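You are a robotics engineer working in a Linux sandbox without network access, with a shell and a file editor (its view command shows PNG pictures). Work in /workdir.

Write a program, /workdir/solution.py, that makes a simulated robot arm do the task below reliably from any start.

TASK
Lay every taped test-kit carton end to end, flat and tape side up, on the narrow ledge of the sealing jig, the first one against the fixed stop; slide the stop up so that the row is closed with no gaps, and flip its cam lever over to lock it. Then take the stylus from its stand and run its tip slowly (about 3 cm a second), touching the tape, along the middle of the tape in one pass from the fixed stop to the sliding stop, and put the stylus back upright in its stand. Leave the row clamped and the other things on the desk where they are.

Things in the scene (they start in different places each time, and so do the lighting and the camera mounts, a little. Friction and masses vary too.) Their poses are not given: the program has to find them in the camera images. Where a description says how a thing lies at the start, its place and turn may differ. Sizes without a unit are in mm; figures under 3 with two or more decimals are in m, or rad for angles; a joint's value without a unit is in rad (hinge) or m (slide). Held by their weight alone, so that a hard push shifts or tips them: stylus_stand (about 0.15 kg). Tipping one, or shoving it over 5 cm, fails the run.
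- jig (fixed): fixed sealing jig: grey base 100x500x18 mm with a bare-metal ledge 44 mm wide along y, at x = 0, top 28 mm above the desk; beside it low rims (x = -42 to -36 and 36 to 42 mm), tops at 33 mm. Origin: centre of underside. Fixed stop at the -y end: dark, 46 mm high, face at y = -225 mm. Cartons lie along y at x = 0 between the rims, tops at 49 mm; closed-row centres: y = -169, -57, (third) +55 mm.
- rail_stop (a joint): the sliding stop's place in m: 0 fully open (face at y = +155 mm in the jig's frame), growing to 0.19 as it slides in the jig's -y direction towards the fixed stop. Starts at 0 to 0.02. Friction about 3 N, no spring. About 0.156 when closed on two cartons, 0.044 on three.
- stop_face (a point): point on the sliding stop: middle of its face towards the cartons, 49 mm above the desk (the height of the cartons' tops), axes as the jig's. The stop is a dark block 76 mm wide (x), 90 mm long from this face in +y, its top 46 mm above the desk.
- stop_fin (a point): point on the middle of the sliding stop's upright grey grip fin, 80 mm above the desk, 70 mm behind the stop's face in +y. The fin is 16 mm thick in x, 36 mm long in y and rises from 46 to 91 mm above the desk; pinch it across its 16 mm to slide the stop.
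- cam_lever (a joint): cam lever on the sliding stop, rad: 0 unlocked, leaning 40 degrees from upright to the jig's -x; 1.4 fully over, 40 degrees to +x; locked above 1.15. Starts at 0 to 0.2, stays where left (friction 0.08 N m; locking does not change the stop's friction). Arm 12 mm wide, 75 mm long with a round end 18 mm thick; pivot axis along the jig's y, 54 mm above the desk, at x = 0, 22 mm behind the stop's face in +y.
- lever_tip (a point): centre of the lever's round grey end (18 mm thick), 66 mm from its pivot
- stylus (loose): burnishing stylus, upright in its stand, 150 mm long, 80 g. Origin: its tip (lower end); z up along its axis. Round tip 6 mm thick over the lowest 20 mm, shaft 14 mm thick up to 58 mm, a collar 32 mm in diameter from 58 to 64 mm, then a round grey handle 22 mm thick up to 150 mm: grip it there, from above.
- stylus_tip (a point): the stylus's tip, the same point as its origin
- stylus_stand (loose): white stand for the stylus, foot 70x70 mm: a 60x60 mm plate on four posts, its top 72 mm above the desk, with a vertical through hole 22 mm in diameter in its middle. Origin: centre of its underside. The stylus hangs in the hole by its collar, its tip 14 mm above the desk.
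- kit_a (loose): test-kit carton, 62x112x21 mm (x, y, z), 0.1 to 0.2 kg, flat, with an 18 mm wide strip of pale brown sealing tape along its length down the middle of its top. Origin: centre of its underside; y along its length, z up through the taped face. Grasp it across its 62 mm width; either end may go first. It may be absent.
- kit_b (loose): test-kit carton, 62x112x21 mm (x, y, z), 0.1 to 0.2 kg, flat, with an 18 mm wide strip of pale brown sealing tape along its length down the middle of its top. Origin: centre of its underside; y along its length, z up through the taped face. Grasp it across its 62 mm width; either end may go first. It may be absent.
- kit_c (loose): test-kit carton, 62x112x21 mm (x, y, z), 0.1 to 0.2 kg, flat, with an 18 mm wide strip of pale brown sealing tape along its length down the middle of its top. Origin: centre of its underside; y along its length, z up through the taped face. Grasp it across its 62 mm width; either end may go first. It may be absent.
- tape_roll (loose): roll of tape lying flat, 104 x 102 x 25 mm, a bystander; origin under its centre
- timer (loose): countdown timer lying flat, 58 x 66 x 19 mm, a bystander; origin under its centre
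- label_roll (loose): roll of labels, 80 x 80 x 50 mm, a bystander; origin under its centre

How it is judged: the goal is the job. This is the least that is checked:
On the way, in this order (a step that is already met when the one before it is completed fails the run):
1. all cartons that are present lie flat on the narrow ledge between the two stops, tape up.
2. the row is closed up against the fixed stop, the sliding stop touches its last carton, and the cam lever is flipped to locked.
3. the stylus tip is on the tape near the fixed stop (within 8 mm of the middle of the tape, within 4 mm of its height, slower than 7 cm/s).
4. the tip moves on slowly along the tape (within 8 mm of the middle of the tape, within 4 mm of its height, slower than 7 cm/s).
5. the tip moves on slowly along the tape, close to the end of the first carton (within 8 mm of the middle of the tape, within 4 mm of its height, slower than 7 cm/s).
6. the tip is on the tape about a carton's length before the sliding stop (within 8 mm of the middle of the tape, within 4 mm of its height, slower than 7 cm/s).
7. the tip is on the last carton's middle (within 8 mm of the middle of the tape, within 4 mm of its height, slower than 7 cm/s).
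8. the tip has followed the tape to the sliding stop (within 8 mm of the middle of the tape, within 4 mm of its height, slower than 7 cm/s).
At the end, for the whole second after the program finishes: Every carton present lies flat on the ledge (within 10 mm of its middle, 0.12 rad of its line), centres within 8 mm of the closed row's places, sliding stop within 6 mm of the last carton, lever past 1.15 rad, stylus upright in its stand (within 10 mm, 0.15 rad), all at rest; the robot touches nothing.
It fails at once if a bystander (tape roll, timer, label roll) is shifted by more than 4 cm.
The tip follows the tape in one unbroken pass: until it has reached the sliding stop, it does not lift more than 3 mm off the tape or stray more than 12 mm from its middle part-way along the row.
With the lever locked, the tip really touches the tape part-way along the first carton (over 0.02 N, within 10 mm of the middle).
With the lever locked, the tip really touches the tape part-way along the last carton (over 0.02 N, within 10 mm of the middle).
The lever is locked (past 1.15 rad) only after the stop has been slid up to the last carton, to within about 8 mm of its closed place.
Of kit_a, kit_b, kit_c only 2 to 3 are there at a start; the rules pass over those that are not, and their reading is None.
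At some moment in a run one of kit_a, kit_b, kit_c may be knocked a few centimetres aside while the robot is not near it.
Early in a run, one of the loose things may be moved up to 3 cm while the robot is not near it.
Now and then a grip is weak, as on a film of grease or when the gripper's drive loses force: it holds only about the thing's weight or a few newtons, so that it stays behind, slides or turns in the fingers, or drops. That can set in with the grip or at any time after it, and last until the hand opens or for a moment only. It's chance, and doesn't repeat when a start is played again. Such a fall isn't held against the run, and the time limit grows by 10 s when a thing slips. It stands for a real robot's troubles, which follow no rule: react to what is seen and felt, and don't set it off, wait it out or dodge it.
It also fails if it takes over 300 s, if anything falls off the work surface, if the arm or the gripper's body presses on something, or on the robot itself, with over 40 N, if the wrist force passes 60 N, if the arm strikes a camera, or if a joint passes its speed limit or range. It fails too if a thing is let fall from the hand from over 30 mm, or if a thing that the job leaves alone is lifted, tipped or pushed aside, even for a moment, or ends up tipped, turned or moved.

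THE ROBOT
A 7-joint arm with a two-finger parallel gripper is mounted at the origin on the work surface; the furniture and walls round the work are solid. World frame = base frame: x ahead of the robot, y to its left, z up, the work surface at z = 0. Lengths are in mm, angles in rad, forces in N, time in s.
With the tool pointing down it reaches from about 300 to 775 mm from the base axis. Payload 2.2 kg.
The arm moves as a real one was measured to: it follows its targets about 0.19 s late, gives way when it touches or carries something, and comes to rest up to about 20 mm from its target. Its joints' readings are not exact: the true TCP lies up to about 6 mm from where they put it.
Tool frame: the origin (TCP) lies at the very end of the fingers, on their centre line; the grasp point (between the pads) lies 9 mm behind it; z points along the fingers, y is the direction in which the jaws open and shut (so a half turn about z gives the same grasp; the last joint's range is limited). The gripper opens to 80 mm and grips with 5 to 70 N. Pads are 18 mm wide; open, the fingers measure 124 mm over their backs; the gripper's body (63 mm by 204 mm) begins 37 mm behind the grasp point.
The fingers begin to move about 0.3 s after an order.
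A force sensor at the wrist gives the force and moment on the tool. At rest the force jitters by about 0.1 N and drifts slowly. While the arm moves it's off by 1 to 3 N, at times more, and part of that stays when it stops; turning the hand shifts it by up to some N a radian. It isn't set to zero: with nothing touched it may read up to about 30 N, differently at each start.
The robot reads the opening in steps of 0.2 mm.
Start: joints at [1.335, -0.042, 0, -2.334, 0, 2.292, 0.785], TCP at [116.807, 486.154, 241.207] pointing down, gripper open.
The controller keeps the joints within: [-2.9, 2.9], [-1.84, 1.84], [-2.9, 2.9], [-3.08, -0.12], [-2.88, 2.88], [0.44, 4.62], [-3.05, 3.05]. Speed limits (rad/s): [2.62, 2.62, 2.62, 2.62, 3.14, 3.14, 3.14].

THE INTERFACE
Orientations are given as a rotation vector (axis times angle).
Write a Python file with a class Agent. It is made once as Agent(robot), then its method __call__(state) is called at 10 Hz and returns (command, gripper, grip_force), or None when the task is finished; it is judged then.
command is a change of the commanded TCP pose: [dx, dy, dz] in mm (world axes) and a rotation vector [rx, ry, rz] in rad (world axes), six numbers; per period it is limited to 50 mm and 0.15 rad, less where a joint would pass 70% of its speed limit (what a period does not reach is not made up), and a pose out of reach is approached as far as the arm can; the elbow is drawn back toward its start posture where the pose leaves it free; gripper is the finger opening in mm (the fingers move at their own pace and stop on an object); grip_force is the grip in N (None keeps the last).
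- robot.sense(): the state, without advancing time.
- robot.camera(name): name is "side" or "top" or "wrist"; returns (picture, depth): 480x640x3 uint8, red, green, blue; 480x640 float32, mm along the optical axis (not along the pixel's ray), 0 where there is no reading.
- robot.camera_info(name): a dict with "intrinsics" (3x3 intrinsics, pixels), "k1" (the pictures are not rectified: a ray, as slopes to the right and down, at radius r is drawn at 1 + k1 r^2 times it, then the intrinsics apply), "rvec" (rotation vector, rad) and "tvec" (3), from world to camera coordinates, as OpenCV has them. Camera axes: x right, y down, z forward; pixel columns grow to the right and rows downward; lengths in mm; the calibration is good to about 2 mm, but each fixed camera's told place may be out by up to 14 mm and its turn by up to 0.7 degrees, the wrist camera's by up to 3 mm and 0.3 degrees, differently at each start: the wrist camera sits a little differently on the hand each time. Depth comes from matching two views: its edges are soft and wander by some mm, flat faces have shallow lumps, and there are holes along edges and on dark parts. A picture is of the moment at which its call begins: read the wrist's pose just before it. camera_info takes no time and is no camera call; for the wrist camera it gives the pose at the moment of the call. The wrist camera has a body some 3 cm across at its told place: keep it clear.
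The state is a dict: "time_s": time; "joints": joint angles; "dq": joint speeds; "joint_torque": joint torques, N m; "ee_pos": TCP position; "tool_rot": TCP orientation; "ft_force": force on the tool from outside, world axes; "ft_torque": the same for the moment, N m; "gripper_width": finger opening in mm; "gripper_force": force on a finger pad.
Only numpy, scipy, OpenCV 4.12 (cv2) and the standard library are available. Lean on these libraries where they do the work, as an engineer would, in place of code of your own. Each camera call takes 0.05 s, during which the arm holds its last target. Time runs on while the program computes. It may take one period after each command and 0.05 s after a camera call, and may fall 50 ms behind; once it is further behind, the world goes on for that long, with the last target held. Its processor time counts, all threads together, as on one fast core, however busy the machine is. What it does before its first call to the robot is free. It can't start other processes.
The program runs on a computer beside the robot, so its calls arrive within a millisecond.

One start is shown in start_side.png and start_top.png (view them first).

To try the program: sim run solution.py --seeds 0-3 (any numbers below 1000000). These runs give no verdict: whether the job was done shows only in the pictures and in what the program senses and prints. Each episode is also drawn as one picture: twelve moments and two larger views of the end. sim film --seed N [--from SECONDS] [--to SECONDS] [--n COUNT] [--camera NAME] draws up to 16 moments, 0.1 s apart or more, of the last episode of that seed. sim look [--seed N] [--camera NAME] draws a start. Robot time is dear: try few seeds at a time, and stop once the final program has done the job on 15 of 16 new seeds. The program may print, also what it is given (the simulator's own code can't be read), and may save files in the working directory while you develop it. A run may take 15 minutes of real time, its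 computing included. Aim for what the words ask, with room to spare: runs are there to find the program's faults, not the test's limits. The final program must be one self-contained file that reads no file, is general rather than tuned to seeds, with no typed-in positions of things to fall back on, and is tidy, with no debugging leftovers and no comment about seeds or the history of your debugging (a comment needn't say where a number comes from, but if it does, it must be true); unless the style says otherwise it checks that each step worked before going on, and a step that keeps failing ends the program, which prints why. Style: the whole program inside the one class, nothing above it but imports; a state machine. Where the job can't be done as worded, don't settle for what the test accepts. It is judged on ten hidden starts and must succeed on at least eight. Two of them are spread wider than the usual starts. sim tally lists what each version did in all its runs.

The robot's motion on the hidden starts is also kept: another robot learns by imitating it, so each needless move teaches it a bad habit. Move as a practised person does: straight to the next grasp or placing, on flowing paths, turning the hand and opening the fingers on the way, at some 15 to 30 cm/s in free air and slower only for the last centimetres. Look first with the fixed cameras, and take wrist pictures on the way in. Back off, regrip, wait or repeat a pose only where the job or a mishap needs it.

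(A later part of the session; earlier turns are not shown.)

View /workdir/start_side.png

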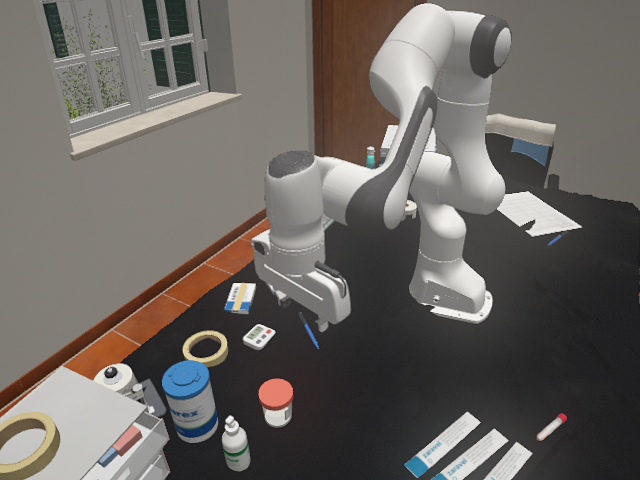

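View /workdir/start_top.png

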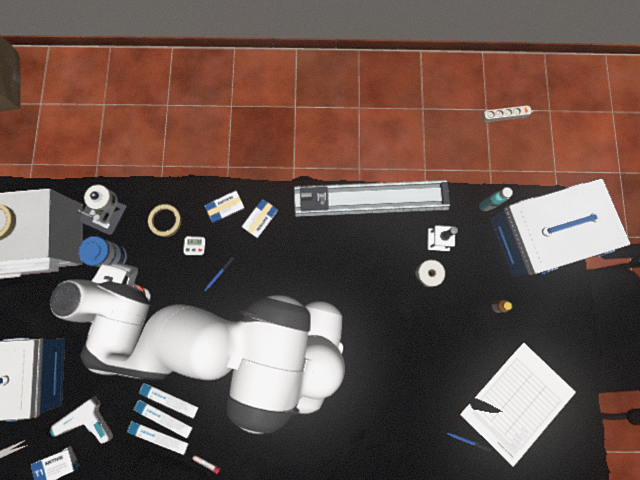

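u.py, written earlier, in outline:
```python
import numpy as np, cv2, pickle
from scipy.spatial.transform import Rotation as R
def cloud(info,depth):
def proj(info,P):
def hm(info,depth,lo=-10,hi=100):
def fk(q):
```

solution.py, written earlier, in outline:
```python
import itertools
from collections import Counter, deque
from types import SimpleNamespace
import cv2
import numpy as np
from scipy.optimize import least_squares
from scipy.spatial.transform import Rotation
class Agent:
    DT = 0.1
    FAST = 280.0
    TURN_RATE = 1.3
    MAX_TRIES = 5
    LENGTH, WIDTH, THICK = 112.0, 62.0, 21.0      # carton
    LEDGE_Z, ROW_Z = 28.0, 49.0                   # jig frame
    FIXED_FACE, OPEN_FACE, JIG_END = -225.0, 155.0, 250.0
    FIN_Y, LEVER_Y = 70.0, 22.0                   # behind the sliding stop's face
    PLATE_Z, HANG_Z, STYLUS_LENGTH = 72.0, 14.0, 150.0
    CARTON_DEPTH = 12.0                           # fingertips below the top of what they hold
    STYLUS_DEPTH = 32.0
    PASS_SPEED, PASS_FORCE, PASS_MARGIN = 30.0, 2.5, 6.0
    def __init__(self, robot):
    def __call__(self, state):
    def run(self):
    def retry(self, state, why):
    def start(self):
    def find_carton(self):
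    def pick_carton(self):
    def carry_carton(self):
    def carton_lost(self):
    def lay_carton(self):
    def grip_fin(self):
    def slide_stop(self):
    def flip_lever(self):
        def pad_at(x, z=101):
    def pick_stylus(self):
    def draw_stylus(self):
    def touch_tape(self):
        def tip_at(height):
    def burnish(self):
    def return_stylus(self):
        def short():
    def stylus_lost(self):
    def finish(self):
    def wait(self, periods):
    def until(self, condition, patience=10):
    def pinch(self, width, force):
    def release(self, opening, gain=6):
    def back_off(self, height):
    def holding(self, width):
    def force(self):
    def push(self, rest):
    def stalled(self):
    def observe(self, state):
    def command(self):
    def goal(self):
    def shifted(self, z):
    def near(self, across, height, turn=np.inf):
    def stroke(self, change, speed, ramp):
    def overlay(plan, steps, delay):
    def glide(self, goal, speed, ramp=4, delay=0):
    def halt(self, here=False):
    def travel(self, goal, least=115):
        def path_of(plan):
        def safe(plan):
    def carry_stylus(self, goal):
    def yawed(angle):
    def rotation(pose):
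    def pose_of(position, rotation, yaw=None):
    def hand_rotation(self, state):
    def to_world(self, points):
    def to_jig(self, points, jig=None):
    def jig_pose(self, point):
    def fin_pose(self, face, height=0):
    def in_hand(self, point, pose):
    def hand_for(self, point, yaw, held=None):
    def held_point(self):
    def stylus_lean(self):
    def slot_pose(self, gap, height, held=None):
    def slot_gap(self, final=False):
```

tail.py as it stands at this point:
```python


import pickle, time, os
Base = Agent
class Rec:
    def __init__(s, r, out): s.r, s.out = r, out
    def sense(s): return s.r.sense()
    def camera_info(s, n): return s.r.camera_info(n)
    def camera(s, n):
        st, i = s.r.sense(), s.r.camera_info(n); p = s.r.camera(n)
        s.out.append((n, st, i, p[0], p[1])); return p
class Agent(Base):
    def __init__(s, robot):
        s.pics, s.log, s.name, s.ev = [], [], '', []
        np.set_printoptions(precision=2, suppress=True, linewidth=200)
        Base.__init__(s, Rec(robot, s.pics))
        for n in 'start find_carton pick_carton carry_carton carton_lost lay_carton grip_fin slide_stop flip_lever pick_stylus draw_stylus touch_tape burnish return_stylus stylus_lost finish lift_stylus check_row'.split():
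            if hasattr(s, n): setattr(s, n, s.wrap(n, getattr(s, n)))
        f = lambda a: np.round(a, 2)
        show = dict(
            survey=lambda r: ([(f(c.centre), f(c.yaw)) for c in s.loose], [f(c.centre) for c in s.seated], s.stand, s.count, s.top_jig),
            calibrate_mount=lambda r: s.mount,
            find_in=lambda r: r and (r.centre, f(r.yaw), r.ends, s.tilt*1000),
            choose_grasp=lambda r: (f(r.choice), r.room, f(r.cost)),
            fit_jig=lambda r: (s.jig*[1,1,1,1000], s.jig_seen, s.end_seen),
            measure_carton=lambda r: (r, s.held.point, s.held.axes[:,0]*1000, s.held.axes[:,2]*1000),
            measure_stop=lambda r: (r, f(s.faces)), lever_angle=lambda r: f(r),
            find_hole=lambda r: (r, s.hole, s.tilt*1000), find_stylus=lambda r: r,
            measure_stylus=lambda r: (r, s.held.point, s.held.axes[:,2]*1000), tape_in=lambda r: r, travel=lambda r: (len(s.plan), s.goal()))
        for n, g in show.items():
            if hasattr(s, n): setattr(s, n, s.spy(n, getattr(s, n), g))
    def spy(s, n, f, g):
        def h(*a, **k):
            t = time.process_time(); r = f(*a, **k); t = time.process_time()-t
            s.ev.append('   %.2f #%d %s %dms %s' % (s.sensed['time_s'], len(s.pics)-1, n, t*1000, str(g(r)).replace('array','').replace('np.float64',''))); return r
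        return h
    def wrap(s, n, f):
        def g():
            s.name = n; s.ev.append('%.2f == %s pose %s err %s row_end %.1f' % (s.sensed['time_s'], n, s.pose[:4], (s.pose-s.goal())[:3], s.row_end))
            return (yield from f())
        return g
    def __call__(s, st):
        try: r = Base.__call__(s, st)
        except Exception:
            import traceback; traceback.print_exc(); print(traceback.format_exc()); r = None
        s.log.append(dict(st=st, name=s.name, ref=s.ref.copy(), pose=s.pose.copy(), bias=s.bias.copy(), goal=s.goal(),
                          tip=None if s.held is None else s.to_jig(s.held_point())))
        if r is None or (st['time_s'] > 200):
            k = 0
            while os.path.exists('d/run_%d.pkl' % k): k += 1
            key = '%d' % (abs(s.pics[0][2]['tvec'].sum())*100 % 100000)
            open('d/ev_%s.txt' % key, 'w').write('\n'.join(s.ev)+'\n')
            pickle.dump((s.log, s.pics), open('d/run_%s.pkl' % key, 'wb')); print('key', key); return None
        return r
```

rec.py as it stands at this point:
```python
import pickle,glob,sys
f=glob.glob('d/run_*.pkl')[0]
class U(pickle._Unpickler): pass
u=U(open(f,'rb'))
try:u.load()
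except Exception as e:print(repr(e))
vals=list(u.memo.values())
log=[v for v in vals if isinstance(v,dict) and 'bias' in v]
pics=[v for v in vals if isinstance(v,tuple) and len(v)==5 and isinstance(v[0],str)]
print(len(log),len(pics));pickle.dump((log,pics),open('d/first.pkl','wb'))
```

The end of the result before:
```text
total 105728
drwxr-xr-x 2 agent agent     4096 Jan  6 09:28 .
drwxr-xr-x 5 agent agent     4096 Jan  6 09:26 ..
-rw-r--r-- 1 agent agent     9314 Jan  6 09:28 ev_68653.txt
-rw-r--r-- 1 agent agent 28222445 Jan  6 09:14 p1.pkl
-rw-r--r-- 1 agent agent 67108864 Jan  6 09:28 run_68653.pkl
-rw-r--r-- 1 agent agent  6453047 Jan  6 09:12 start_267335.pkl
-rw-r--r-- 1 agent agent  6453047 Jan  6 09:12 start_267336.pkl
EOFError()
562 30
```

```bash
cd /workdir; python3 - <<'E'
s=open('tail.py').read()
s=s.replace("s.out.append((n, st, i, p[0], p[1])); return p","k = 2 if n == 'wrist' else 1\n        s.out.append((n, st, i, p[0][::k, ::k].copy(), (p[1][::k, ::k]*10+.5).astype(np.uint16))); return p")
s=s.replace("""            k = 0
            while os.path.exists('d/run_%d.pkl' % k): k += 1
""","")
s=s.replace("(s.log, s.pics), open","(s.log, s.pics[:110]), open")
open('tail.py','w').write(s)
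E
cat >> u.py <<'E'
def load(key):
    log,pics=pickle.load(open('d/first.pkl' if key=='first' else 'd/run_%s.pkl'%key,'rb'))
    out=[]
    for n,st,i,im,de in pics:
        if de.dtype==np.uint16:
            de=de.astype(np.float32)/10
            if n=='wrist': im=im.repeat(2,0).repeat(2,1);de=de.repeat(2,0).repeat(2,1)
        out.append((n,st,i,im,de))
    return log,out
E
cat > pl.py <<'E'
from u import *
import sys
log,pics=load(sys.argv[1]);a,b=map(float,sys.argv[2:4]) if len(sys.argv)>2 else (0,999)
log=[l for l in log if a<=l['st']['time_s']<=b]
g=lambda k:np.array([l[k] for l in log]);t=np.array([l['st']['time_s'] for l in log]);F=np.array([l['st']['ft_force'] for l in log])
P=g('pose');v=np.gradient(P[:,:3],t,axis=0)
tip=np.array([l['tip'] if l['tip'] is not None else [0,0,49] for l in log])
plot([('z',np.c_[P[:,2],g('ref')[:,2]]),('v',v),('err',np.clip(P-g('goal'),-15,15)[:,:3]),('bias',g('bias')[:,:3]),('rerr',np.clip(P-g('goal'),-.05,.05)[:,3:]),('rbias',g('bias')[:,3:]),('F',F-F[0]),('tip',np.clip(tip[:,[0,2]]-[0,49],-10,10)),('w',[l['st']['gripper_width'] for l in log])],t,'m.png',H=150)
E
cat > pv.py <<'E'
from u import *
import sys
log,pics=load(sys.argv[1]);ims=[]
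for k in map(int,sys.argv[2:]):
    n,st,i,im,de=pics[k];a=np.hstack([im[...,::-1],hm(i,de,0,120)]).copy();cv2.putText(a,str(k),(10,40),0,1.3,(0,255,0),2);ims.append(cv2.resize(a,None,fx=.65,fy=.65,interpolation=cv2.INTER_AREA))
if len(ims)%2:ims.append(ims[0]*0)
cv2.imwrite('m2.png',np.vstack([np.hstack(ims[k:k+2]) for k in range(0,len(ims),2)]))
E
python3 pl.py first 0 30; python3 pv.py first 6 7 8 17 19 22 24 28; cp m.png m3.png; python3 pl.py first 28 59
```

View /workdir/m3.png

View /workdir/m.png

View /workdir/m2.png

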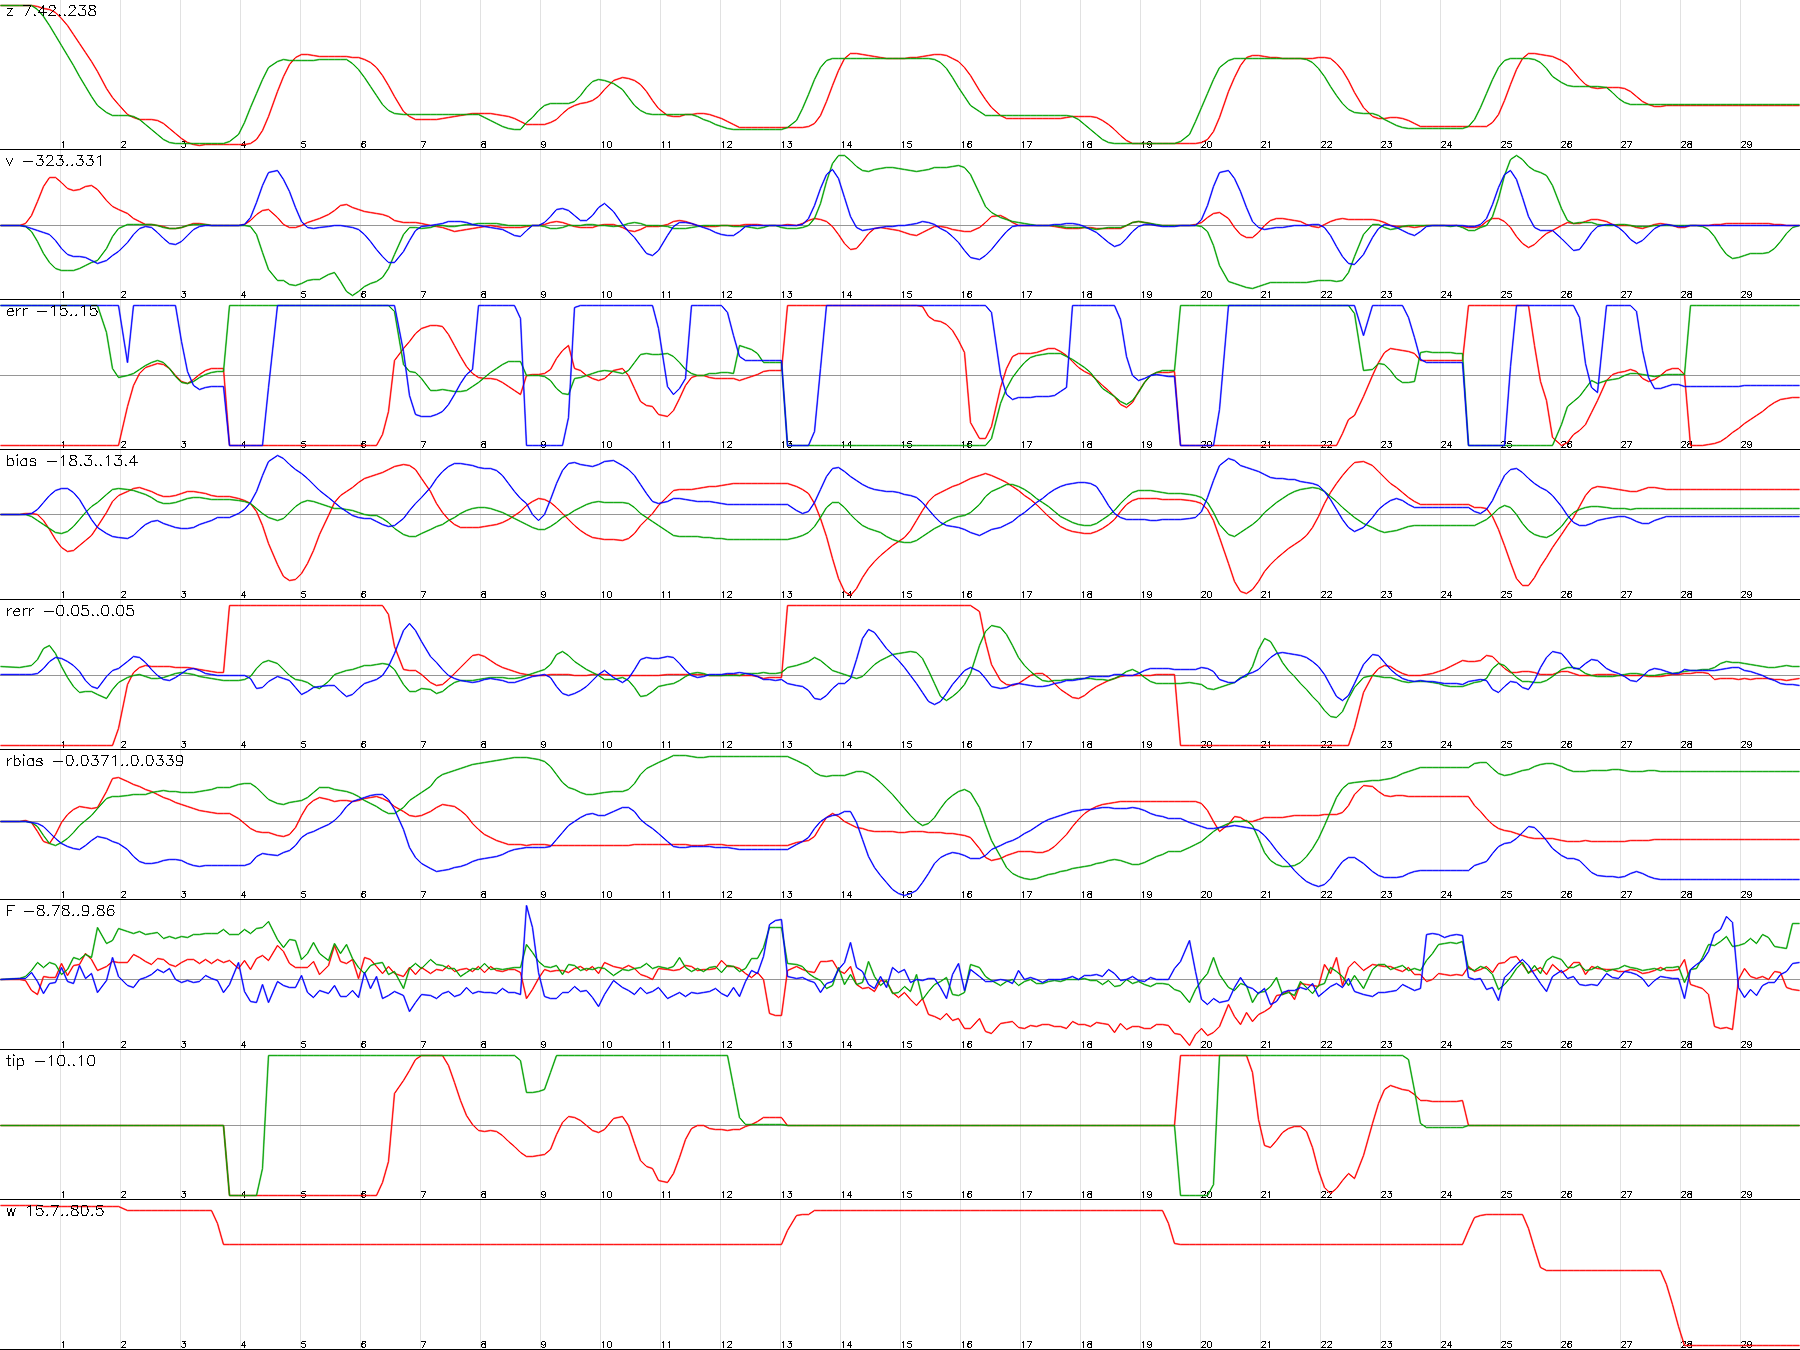

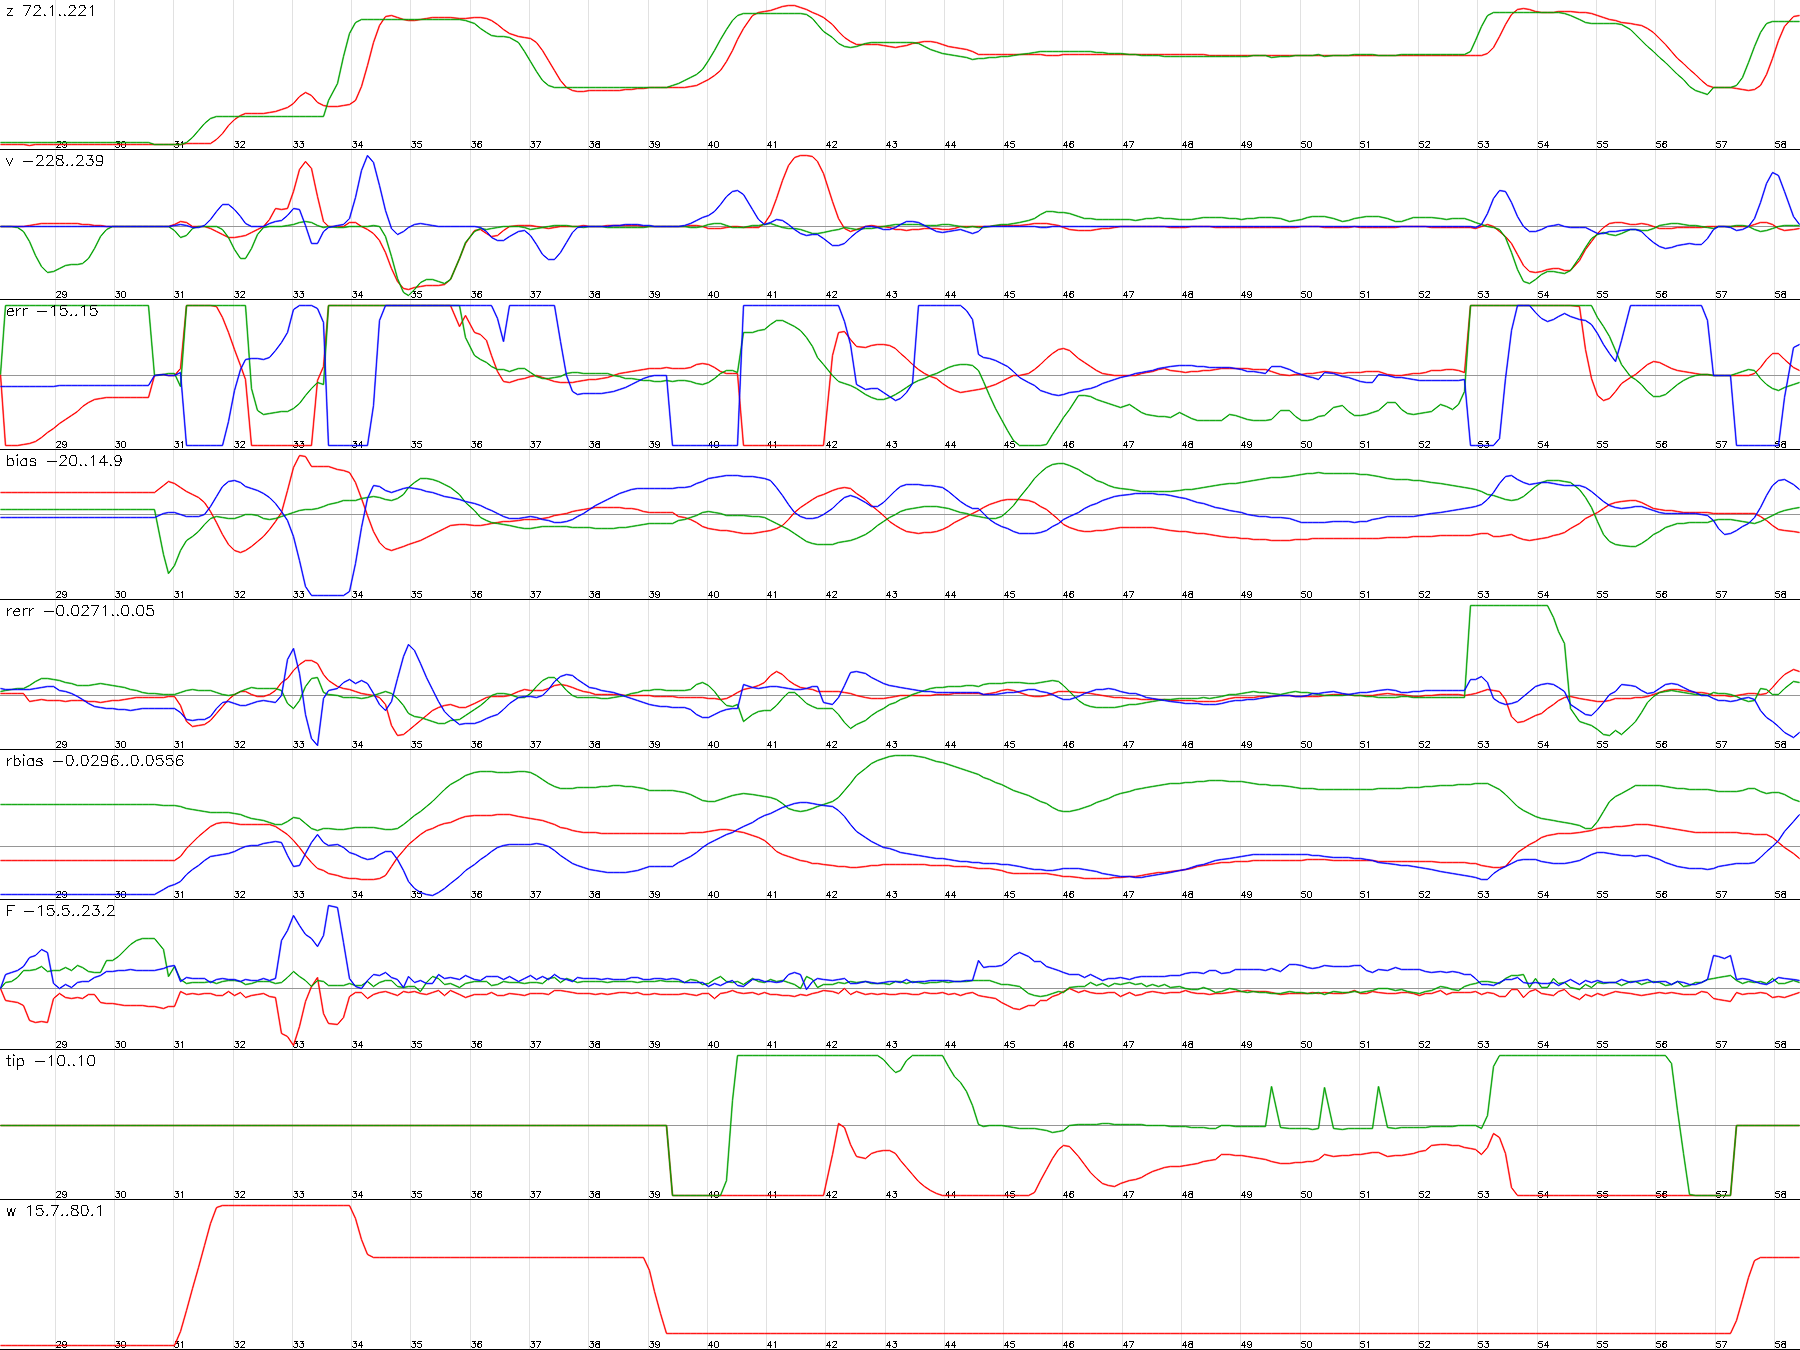

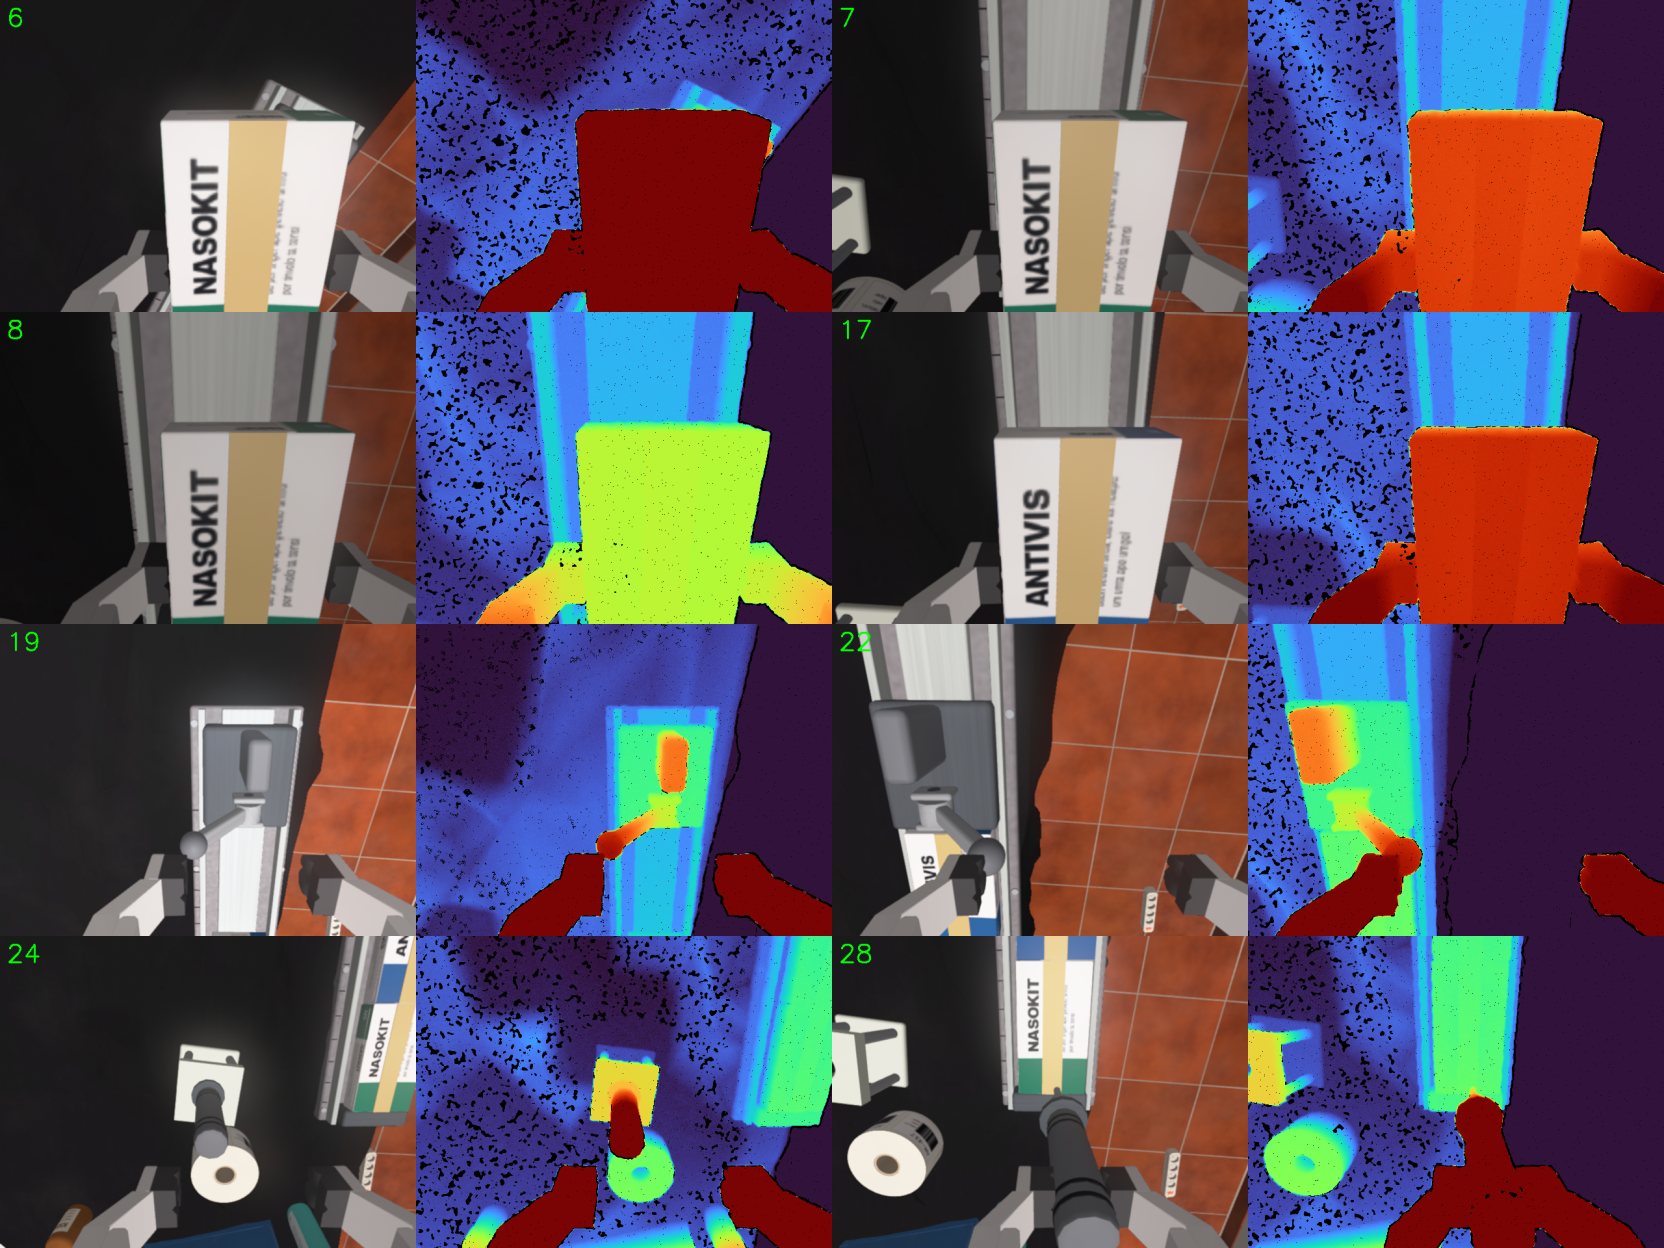

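```bash
cd /workdir; which gcc cc; cat > arm.py <<'E'
from u import *
Q0=np.array([1.335,-0.042,0,-2.334,0,2.292,0.785])
MASS=[4.97,.647,3.23,3.59,1.226,1.667,.735+.9]
COM=np.array([[0,0,-.05],[0,-.029,.003],[.0275,.039,-.0665],[-.053,.104,.027],[-.012,.041,-.038],[.06,-.014,-.01],[0.005,0,.11]])
INER=[.02,.015,.03,.025,.025,.004,.008]
def kin(q):
    T=np.eye(4);ax=[];o=[];M=np.zeros((7,7))
    for k,((a,d,s),t) in enumerate(zip(DH,q)):
        a/=1000;d/=1000;ca,sa=(1,0) if s==0 else (0,s);c,n=np.cos(t),np.sin(t)
        T=T@np.array([[c,-n,0,a],[n*ca,c*ca,-sa,-d*sa],[n*sa,c*sa,ca,d*ca],[0,0,0,1]]);ax.append(T[:3,2]);o.append(T[:3,3])
        A=np.array(ax);Jv=np.cross(A,T[:3,3]+T[:3,:3]@COM[k]-np.array(o));M[:k+1,:k+1]+=MASS[k]*Jv@Jv.T+INER[k]*A@A.T
    p=T[:3,3]+T[:3,2]*.2196;A=np.array(ax)
    return p,T[:3,:3]@R.from_euler('z',-np.pi/4).as_matrix(),np.vstack([np.cross(A,p-np.array(o)).T,A.T]),M,T[:3,2]
def ik(q,p,Rm,k=.05):
    for it in range(3):
        a,b,J,_,_=kin(q);Ji=np.linalg.pinv(J);d=Ji@np.r_[p-a,R.from_matrix(Rm@b.T).as_rotvec()]
        if it==0:d+=(np.eye(7)-Ji@J)@(Q0-q)*k
        q=q+d
    return q
def skew(v):return np.array([[0,-v[2],v[1]],[v[2],0,-v[0]],[-v[1],v[0],0]])
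def dataset(sts,cmds,bad):
    t=np.array([s['time_s'] for s in sts]);q=np.array([s['joints'] for s in sts])
    qd=[Q0]
    for p,Rm in cmds[:-1]:qd.append(ik(qd[-1],p/1000,Rm))
    qd=np.array(qd);ok=np.ones(len(t),bool)
    for a,b in bad:ok&=~((t>a)&(t<b))
    return dict(t=t,q=q,qd=qd,ok=ok,dq=np.array([s['dq'] for s in sts]),kin=[kin(x) for x in q])
def from_run(key,bad):
    from solution import Agent
    log,_=load(key);S=[l.get('sent',l['ref']+l['bias']) for l in log];p0,R0=kin(Q0)[:2];s0=log[0]['pose']
    return dataset([l['st'] for l in log],[(s[:3]-s0[:3]+p0*1000,Agent.rotation(s)@Agent.rotation(s0).T@R0) for s in S],bad)
if __name__=='__main__':
    log,_=pickle.load(open('d/p1.pkl','rb'));log=[l for l in log if l[0]['time_s']<27.3]
    a=dataset([l[0] for l in log],[(l[1],(R.from_euler('z',l[2]-1.335)).as_matrix()@kin(Q0)[1]) for l in log],[])
    b=from_run('first',[(3.4,4.1),(8.6,9.3),(12.2,13.3),(19.2,20.1),(23.5,24.7),(27.7,31.3),(32.5,34.2),(39,39.9),(44.4,53.2),(56.7,57.6)])
    pickle.dump([a,b],open('d/ds.pkl','wb'))
    s=[]
    for d in (a,b):
        n=270;s+=[('q3',np.c_[d['q'][:n,2],d['qd'][:n,2]]),('q5',np.c_[d['q'][:n,4],d['qd'][:n,4]]),('e',(d['q'][2:n+2]-d['qd'][:n])[:n] if len(d['q'])>n+2 else np.zeros(n))]
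    plot([(k,v[:260]) for k,v in s],np.arange(260)*.1,'m.png',H=200)
E
python3 arm.py
```

View /workdir/m.png

```text
which: no gcc in (/usr/local/sbin:/usr/local/bin:/usr/sbin:/usr/bin:/sbin:/bin)
which: no cc in (/usr/local/sbin:/usr/local/bin:/usr/sbin:/usr/bin:/sbin:/bin)
```

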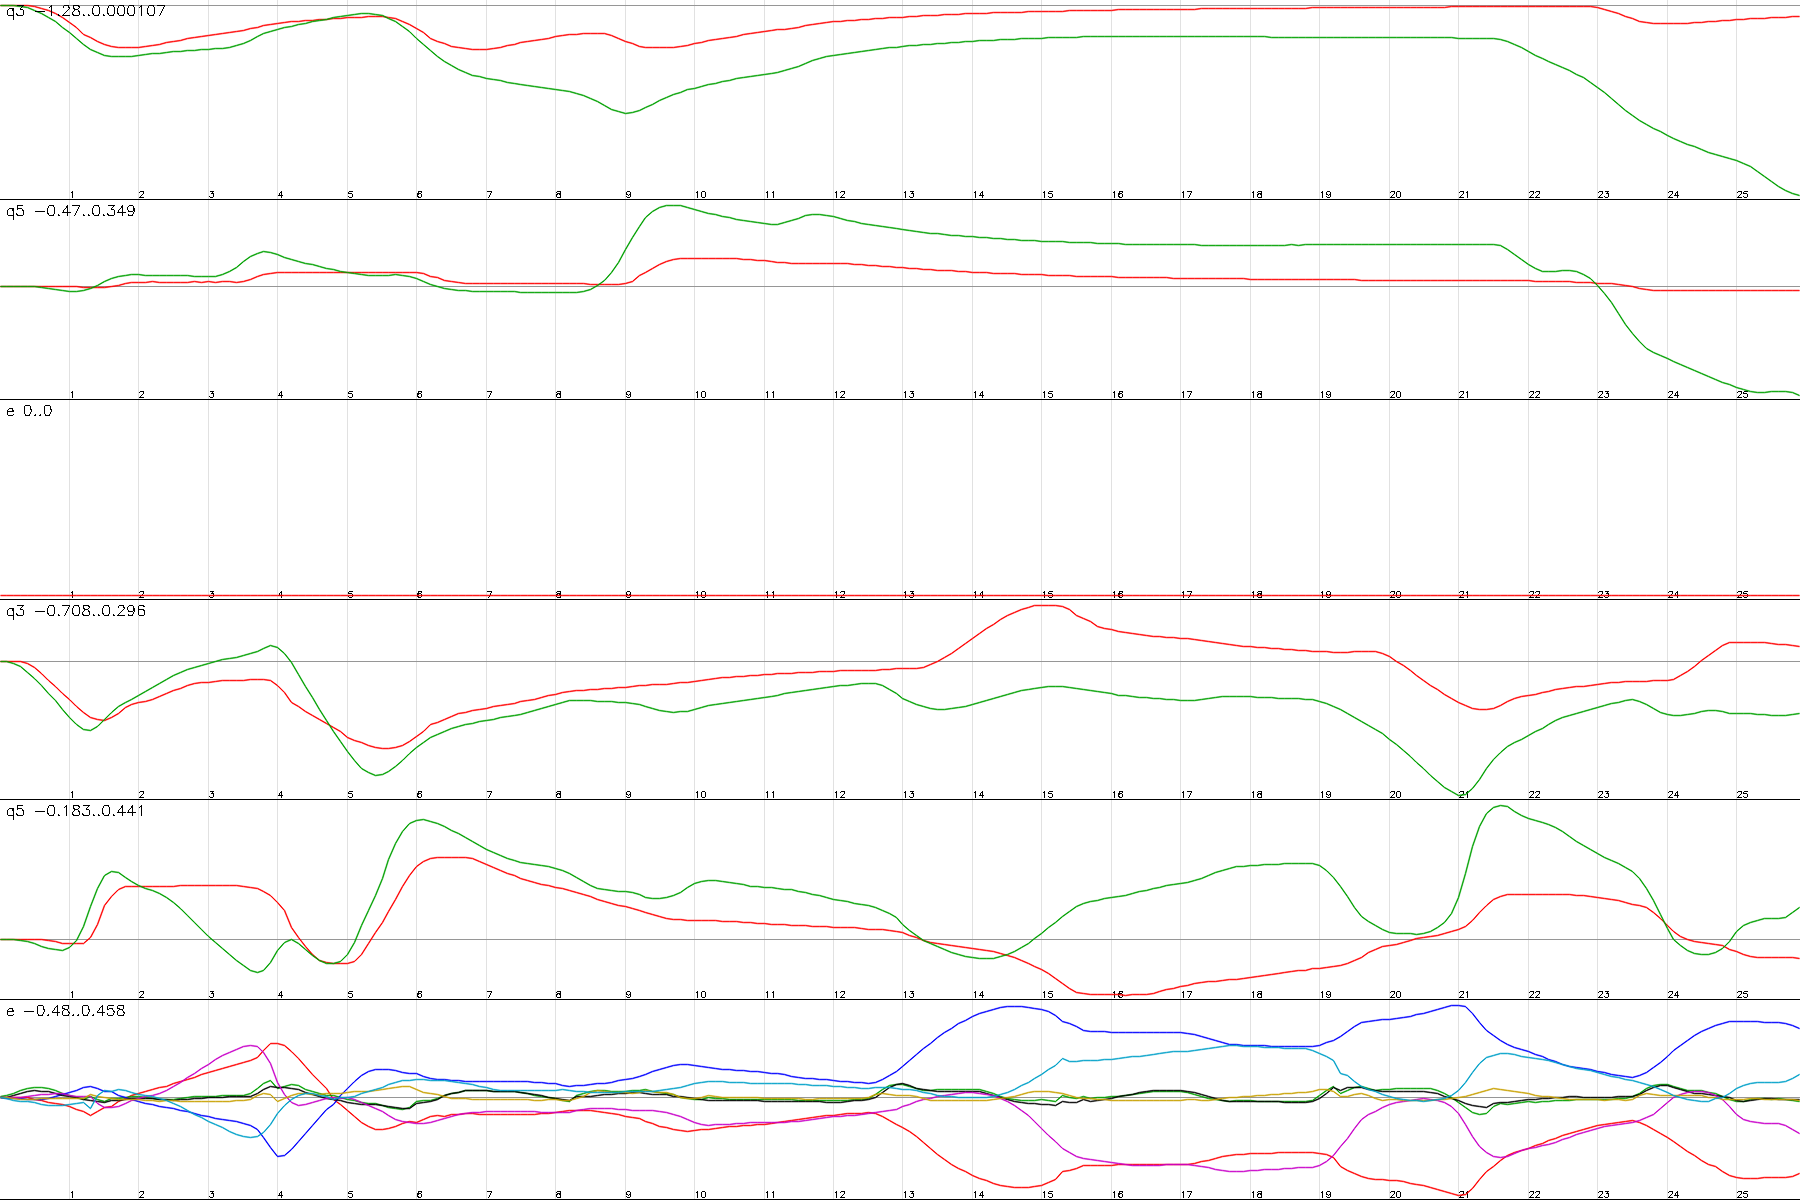

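```bash
cd /workdir; sed -i 's|d+=(np.eye(7)-Ji@J)@(Q0-q)\*k|d+=(np.eye(7)-Ji@J)[:,2]*(-q[2])*KN[0]|; s|^Q0=|KN=[.1]\nQ0=|' arm.py; cat > a4.py <<'E'
import arm
from arm import *
for k in (.06,.08,.1,.12,.15):
    arm.KN[0]=k;b=from_run('first',[]);print(k,np.std(b['q'][3:,2]-b['qd'][:-3,2]),np.std(b['q'][3:,4]-b['qd'][:-3,4]))
E
python3 a4.py; python3 arm.py
cat > fit.py <<'E'
from arm import *
from scipy.optimize import least_squares
DS=pickle.load(open('d/ds.pkl','rb'))
# Kx(2) Kq(7) Dx(2) Dq(7) f(7) armature massscale v0 | delay, gravity mass, lever
P0=np.r_[600,15,40,30,50,25,35,25,10,37,2,4,6,5,5,3,2,1,.6,.9,.6,.8,.5,.5,.3,.1,1,.005]
def unpack(x):return P0*np.exp(x[:,:28]),.05+x[:,28]*.05,x[:,29],x[:,30]*.1
def mats(p,lev,kn):
    _,_,J,M,z=kn;Jb=np.repeat(J[None],len(p),0);Jb[:,:3]+=lev[:,None,None]*(skew(z)@J[3:])
    JT=Jb.transpose(0,2,1);I=np.eye(7)
    K=JT@(np.repeat(p[:,:2],3,1)[...,None]*Jb)+p[:,2:9,None]*I
    D=JT@(np.repeat(p[:,9:11],3,1)[...,None]*Jb)+p[:,11:18,None]*I
    return K,D,M*p[:,26,None,None]+p[:,25,None,None]*I
def sim(x,d):
    p,delay,gm,lev=unpack(x);B=len(x);t=d['t'];kt=np.ravel(np.c_[t[1:]-.1,t[1:]]);kv=np.vstack([d['qd'][0],np.repeat(d['qd'][:-1],2,0)[:-1]]);kv=np.repeat(d['qd'],2,0)[1:-1]
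    q=np.repeat(d['q'][:1],B,0);v=q*0;out=[q];I=np.eye(7)
    for k in range(len(t)-1):
        if not d['ok'][k]:q=np.repeat(d['q'][k:k+1],B,0);v=np.repeat(d['dq'][k:k+1],B,0)
        K,D,M=mats(p,lev,d['kin'][k]);n=int(round((t[k+1]-t[k])/.0125));h=(t[k+1]-t[k])/n;g=-gm[:,None]*d['kin'][k][2][2]
        for s in range(n):
            tt=t[k]+(s+1)*h-delay;qd=np.array([np.interp(tt,kt,kv[:,j]) for j in range(7)]).T
            A=M+h*D+h*h*K;r=(M@v[...,None]+h*(K@(qd-q)[...,None]+g[...,None]));w=v
            for _ in range(2):w=np.linalg.solve(A+h*(p[:,18:25]/np.hypot(w,p[:,27:28]))[...,None]*I,r)[...,0]
            v=w;q=q+h*v
        out.append(q)
    J=np.array([k[2] for k in d['kin']]);E=np.einsum('nij,nbj->bni',J,np.array(out)-d['q'][:,None])*np.r_[1000,1000,1000,150,150,150]
    return E*d['ok'][None,:,None]
def res(X):return np.hstack([sim(X,d).reshape(len(X),-1) for d in DS]+[X*3])
if __name__=='__main__':
    def jac(x):
        r=res(np.vstack([x,x+np.eye(31)*.02]));return ((r[1:]-r[0])/.02).T
    r=least_squares(lambda x:res(x[None])[0],np.zeros(31),jac,loss='soft_l1',max_nfev=25)
    print(unpack(r.x[None]),r.cost);np.save('d/x.npy',r.x)
    E=[sim(r.x[None],d)[0] for d in DS];print([e.std(0) for e in E]);E=np.vstack(E)
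    plot([('p',E[:,:3]),('r',E[:,3:])],np.arange(len(E))*.1,'m.png',H=300)
E
OMP_NUM_THREADS=1 python3 fit.py
```

View /workdir/m.png

```text
0.06 0.06028154012350171 0.0449992451040332
0.08 0.036095599977424446 0.02475741935945364
0.1 0.02397247762973926 0.013949980385648104
0.12 0.025747441306623358 0.016149031868102456
0.15 0.03837815249360855 0.02726986056257476
(array([[490.413,  28.827,  14.322,   0.56 ,  57.236,  24.17 ,  49.016,  19.209,  14.004,  45.715,   3.748,   0.96 ,   1.85 ,   7.475,   5.497,
          2.955,   1.523,   1.073,   0.418,   0.739,   0.607,   0.857,   1.108,   0.779,   0.686,   0.01 ,   1.001,   0.001]]), array([0.07]), array([4.007]), array([0.101])) 1068.0683134655455
[array([1.014, 0.631, 0.665, 0.262, 0.355, 0.403]), array([1.187, 0.709, 1.266, 0.286, 0.418, 0.299])]
```

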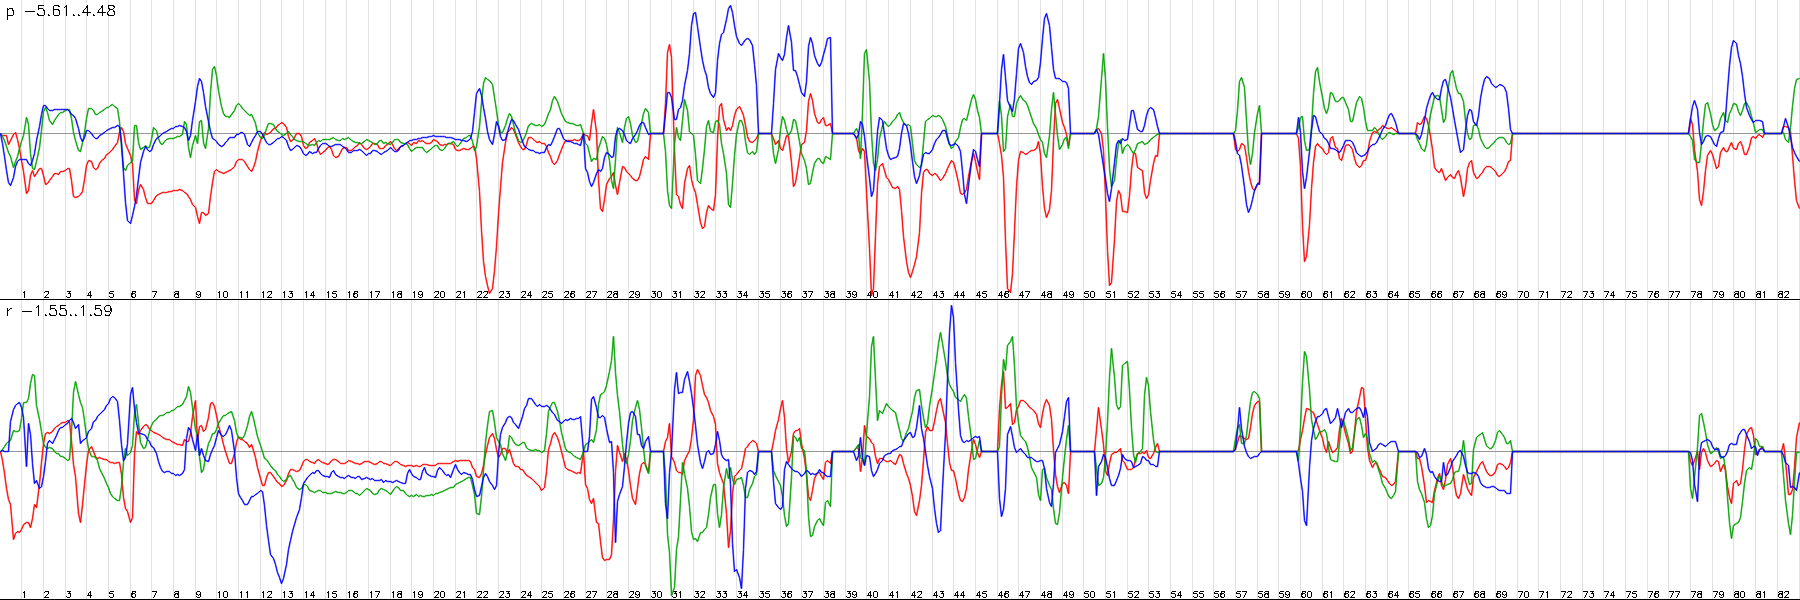

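```bash
cd /workdir; cat > fit.py <<'E'
from arm import *
from scipy.optimize import least_squares
def frames(q):
    T=np.eye(4);ax=[];o=[]
    for (a,d,s),t in zip(DH,q):
        a/=1000;d/=1000;ca,sa=(1,0) if s==0 else (0,s);c,n=np.cos(t),np.sin(t)
        T=T@np.array([[c,-n,0,a],[n*ca,c*ca,-sa,-d*sa],[n*sa,c*sa,ca,d*ca],[0,0,0,1]]);ax.append(T[:3,2]);o.append(T[:3,3])
    A,o=np.array(ax),np.array(o);jv=lambda p,n:np.cross(A,p-o).T*(np.arange(7)<n)
    Js=[jv(o[3],3),jv(o[4],4),jv(o[6]+A[6]*.107,7)]
    return np.array([j.T@j for j in Js])
# Kx(2) Kq(7) Dx(2) Dq(7) f(7) armature v0 masses(3) | delay, gravity, lever, off2, off4, asym2, asym4, carton, stylus
P0=np.r_[490,25,30,15,50,25,40,22,12,42,3,3,4,6,5,3,2,1,.5,.8,.6,.8,.9,.7,.6,.03,.002,6,3.5,1.8]
NP=len(P0);NX=NP+8
def unpack(x):return P0*np.exp(x[:,:NP]),x[:,NP:]*np.r_[.05,2,.1,1,1,1,1,1]+np.r_[.07,3,.1,0,0,0,0,1.5]
def mats(p,e,kn,Ms):
    _,_,J,_,z=kn;Jb=np.repeat(J[None],len(p),0);Jb[:,:3]+=e[:,2,None,None]*(skew(z)@J[3:])
    JT=Jb.transpose(0,2,1);I=np.eye(7)
    K=JT@(np.repeat(p[:,:2],3,1)[...,None]*Jb)+p[:,2:9,None]*I
    D=JT@(np.repeat(p[:,9:11],3,1)[...,None]*Jb)+p[:,11:18,None]*I
    return K,D,np.einsum('bm,mij->bij',p[:,27:30],Ms)+p[:,25,None,None]*I
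def advance(p,e,kn,Ms,q,v,t0,t1,qdf,load):
    K,D,M=mats(p,e,kn,Ms);n=int(round((t1-t0)/.0125));h=(t1-t0)/n;I=np.eye(7)
    g=-(e[:,1]+load)[:,None]*kn[2][2];g[:,[1,3]]+=e[:,3:5];A=M+h*D+h*h*K
    for s in range(n):
        qd=qdf(t0+(s+1)*h-e[:,0]);gg=g.copy();gg[:,[1,3]]+=e[:,5:7]*abs(v[:,[1,3]])
        r=(M@v[...,None]+h*(K@(qd-q)[...,None]+gg[...,None]));w=v
        for _ in range(3):w=np.linalg.solve(A+h*(p[:,18:25]/np.hypot(w,p[:,26:27]))[...,None]*I,r)[...,0]
        v=w;q=q+h*v
    return q,v
def sim(x,d):
    p,e=unpack(x);B=len(x);t=d['t'];kt=np.ravel(np.c_[t[1:]-.1,t[1:]]);kv=np.repeat(d['qd'],2,0)[1:-1]
    q=np.repeat(d['q'][:1],B,0);v=q*0;out=[q]
    for k in range(len(t)-1):
        if not d['ok'][k]:q=np.repeat(d['q'][k:k+1],B,0);v=np.repeat(d['dq'][k:k+1],B,0)
        q,v=advance(p,e,d['kin'][k],d['Ms'][k],q,v,t[k],t[k+1],lambda tt:np.array([np.interp(tt,kt,kv[:,j]) for j in range(7)]).T,e[:,7]*d['load'][k]);out.append(q)
    J=np.array([k[2] for k in d['kin']]);E=np.einsum('nij,nbj->bni',J,np.array(out)-d['q'][:,None])*np.r_[1000,1000,1000,150,150,150]
    return E*d['ok'][None,:,None]
def res(X):return np.hstack([sim(X,d).reshape(len(X),-1) for d in DS]+[X*5])
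if __name__=='__main__':
    DS=pickle.load(open('d/ds.pkl','rb'))
    for k,d in enumerate(DS):
        d['Ms']=[frames(q) for q in d['q']];t=d['t']
        d['load']=k*(((t>4)&(t<13))+((t>20)&(t<24.4))+.55*((t>39.8)&(t<57)))
    def jac(x):
        r=res(np.vstack([x,x+np.eye(NX)*.02]));return ((r[1:]-r[0])/.02).T
    r=least_squares(lambda x:res(x[None])[0],np.zeros(NX),jac,loss='soft_l1',max_nfev=25)
    print(unpack(r.x[None]),r.cost);np.save('d/x.npy',r.x)
    E=[sim(r.x[None],d)[0] for d in DS];print([e.std(0) for e in E]);E=np.vstack(E)
    plot([('p',E[:,:3]),('r',E[:,3:])],np.arange(len(E))*.1,'m.png',H=200)
E
OMP_NUM_THREADS=1 python3 fit.py
```

```text
(array([[382.259,  16.153,  24.197,  26.232,  61.345,  24.976,  45.845,  23.88 ,  11.678,  31.2  ,   2.089,   3.047,   6.046,   6.531,   5.105,
          2.867,   1.615,   0.928,   0.518,   0.982,   0.653,   0.835,   0.917,   0.752,   0.481,   0.029,   0.   ,   7.266,   2.37 ,   2.42 ]]), array([[ 0.073,  1.572,  0.113,  1.049, -0.145, -0.115,  0.543,  1.655]])) 399.53013876310695
[array([0.488, 0.499, 0.405, 0.168, 0.246, 0.284]), array([0.57 , 0.679, 0.415, 0.223, 0.264, 0.245])]
```

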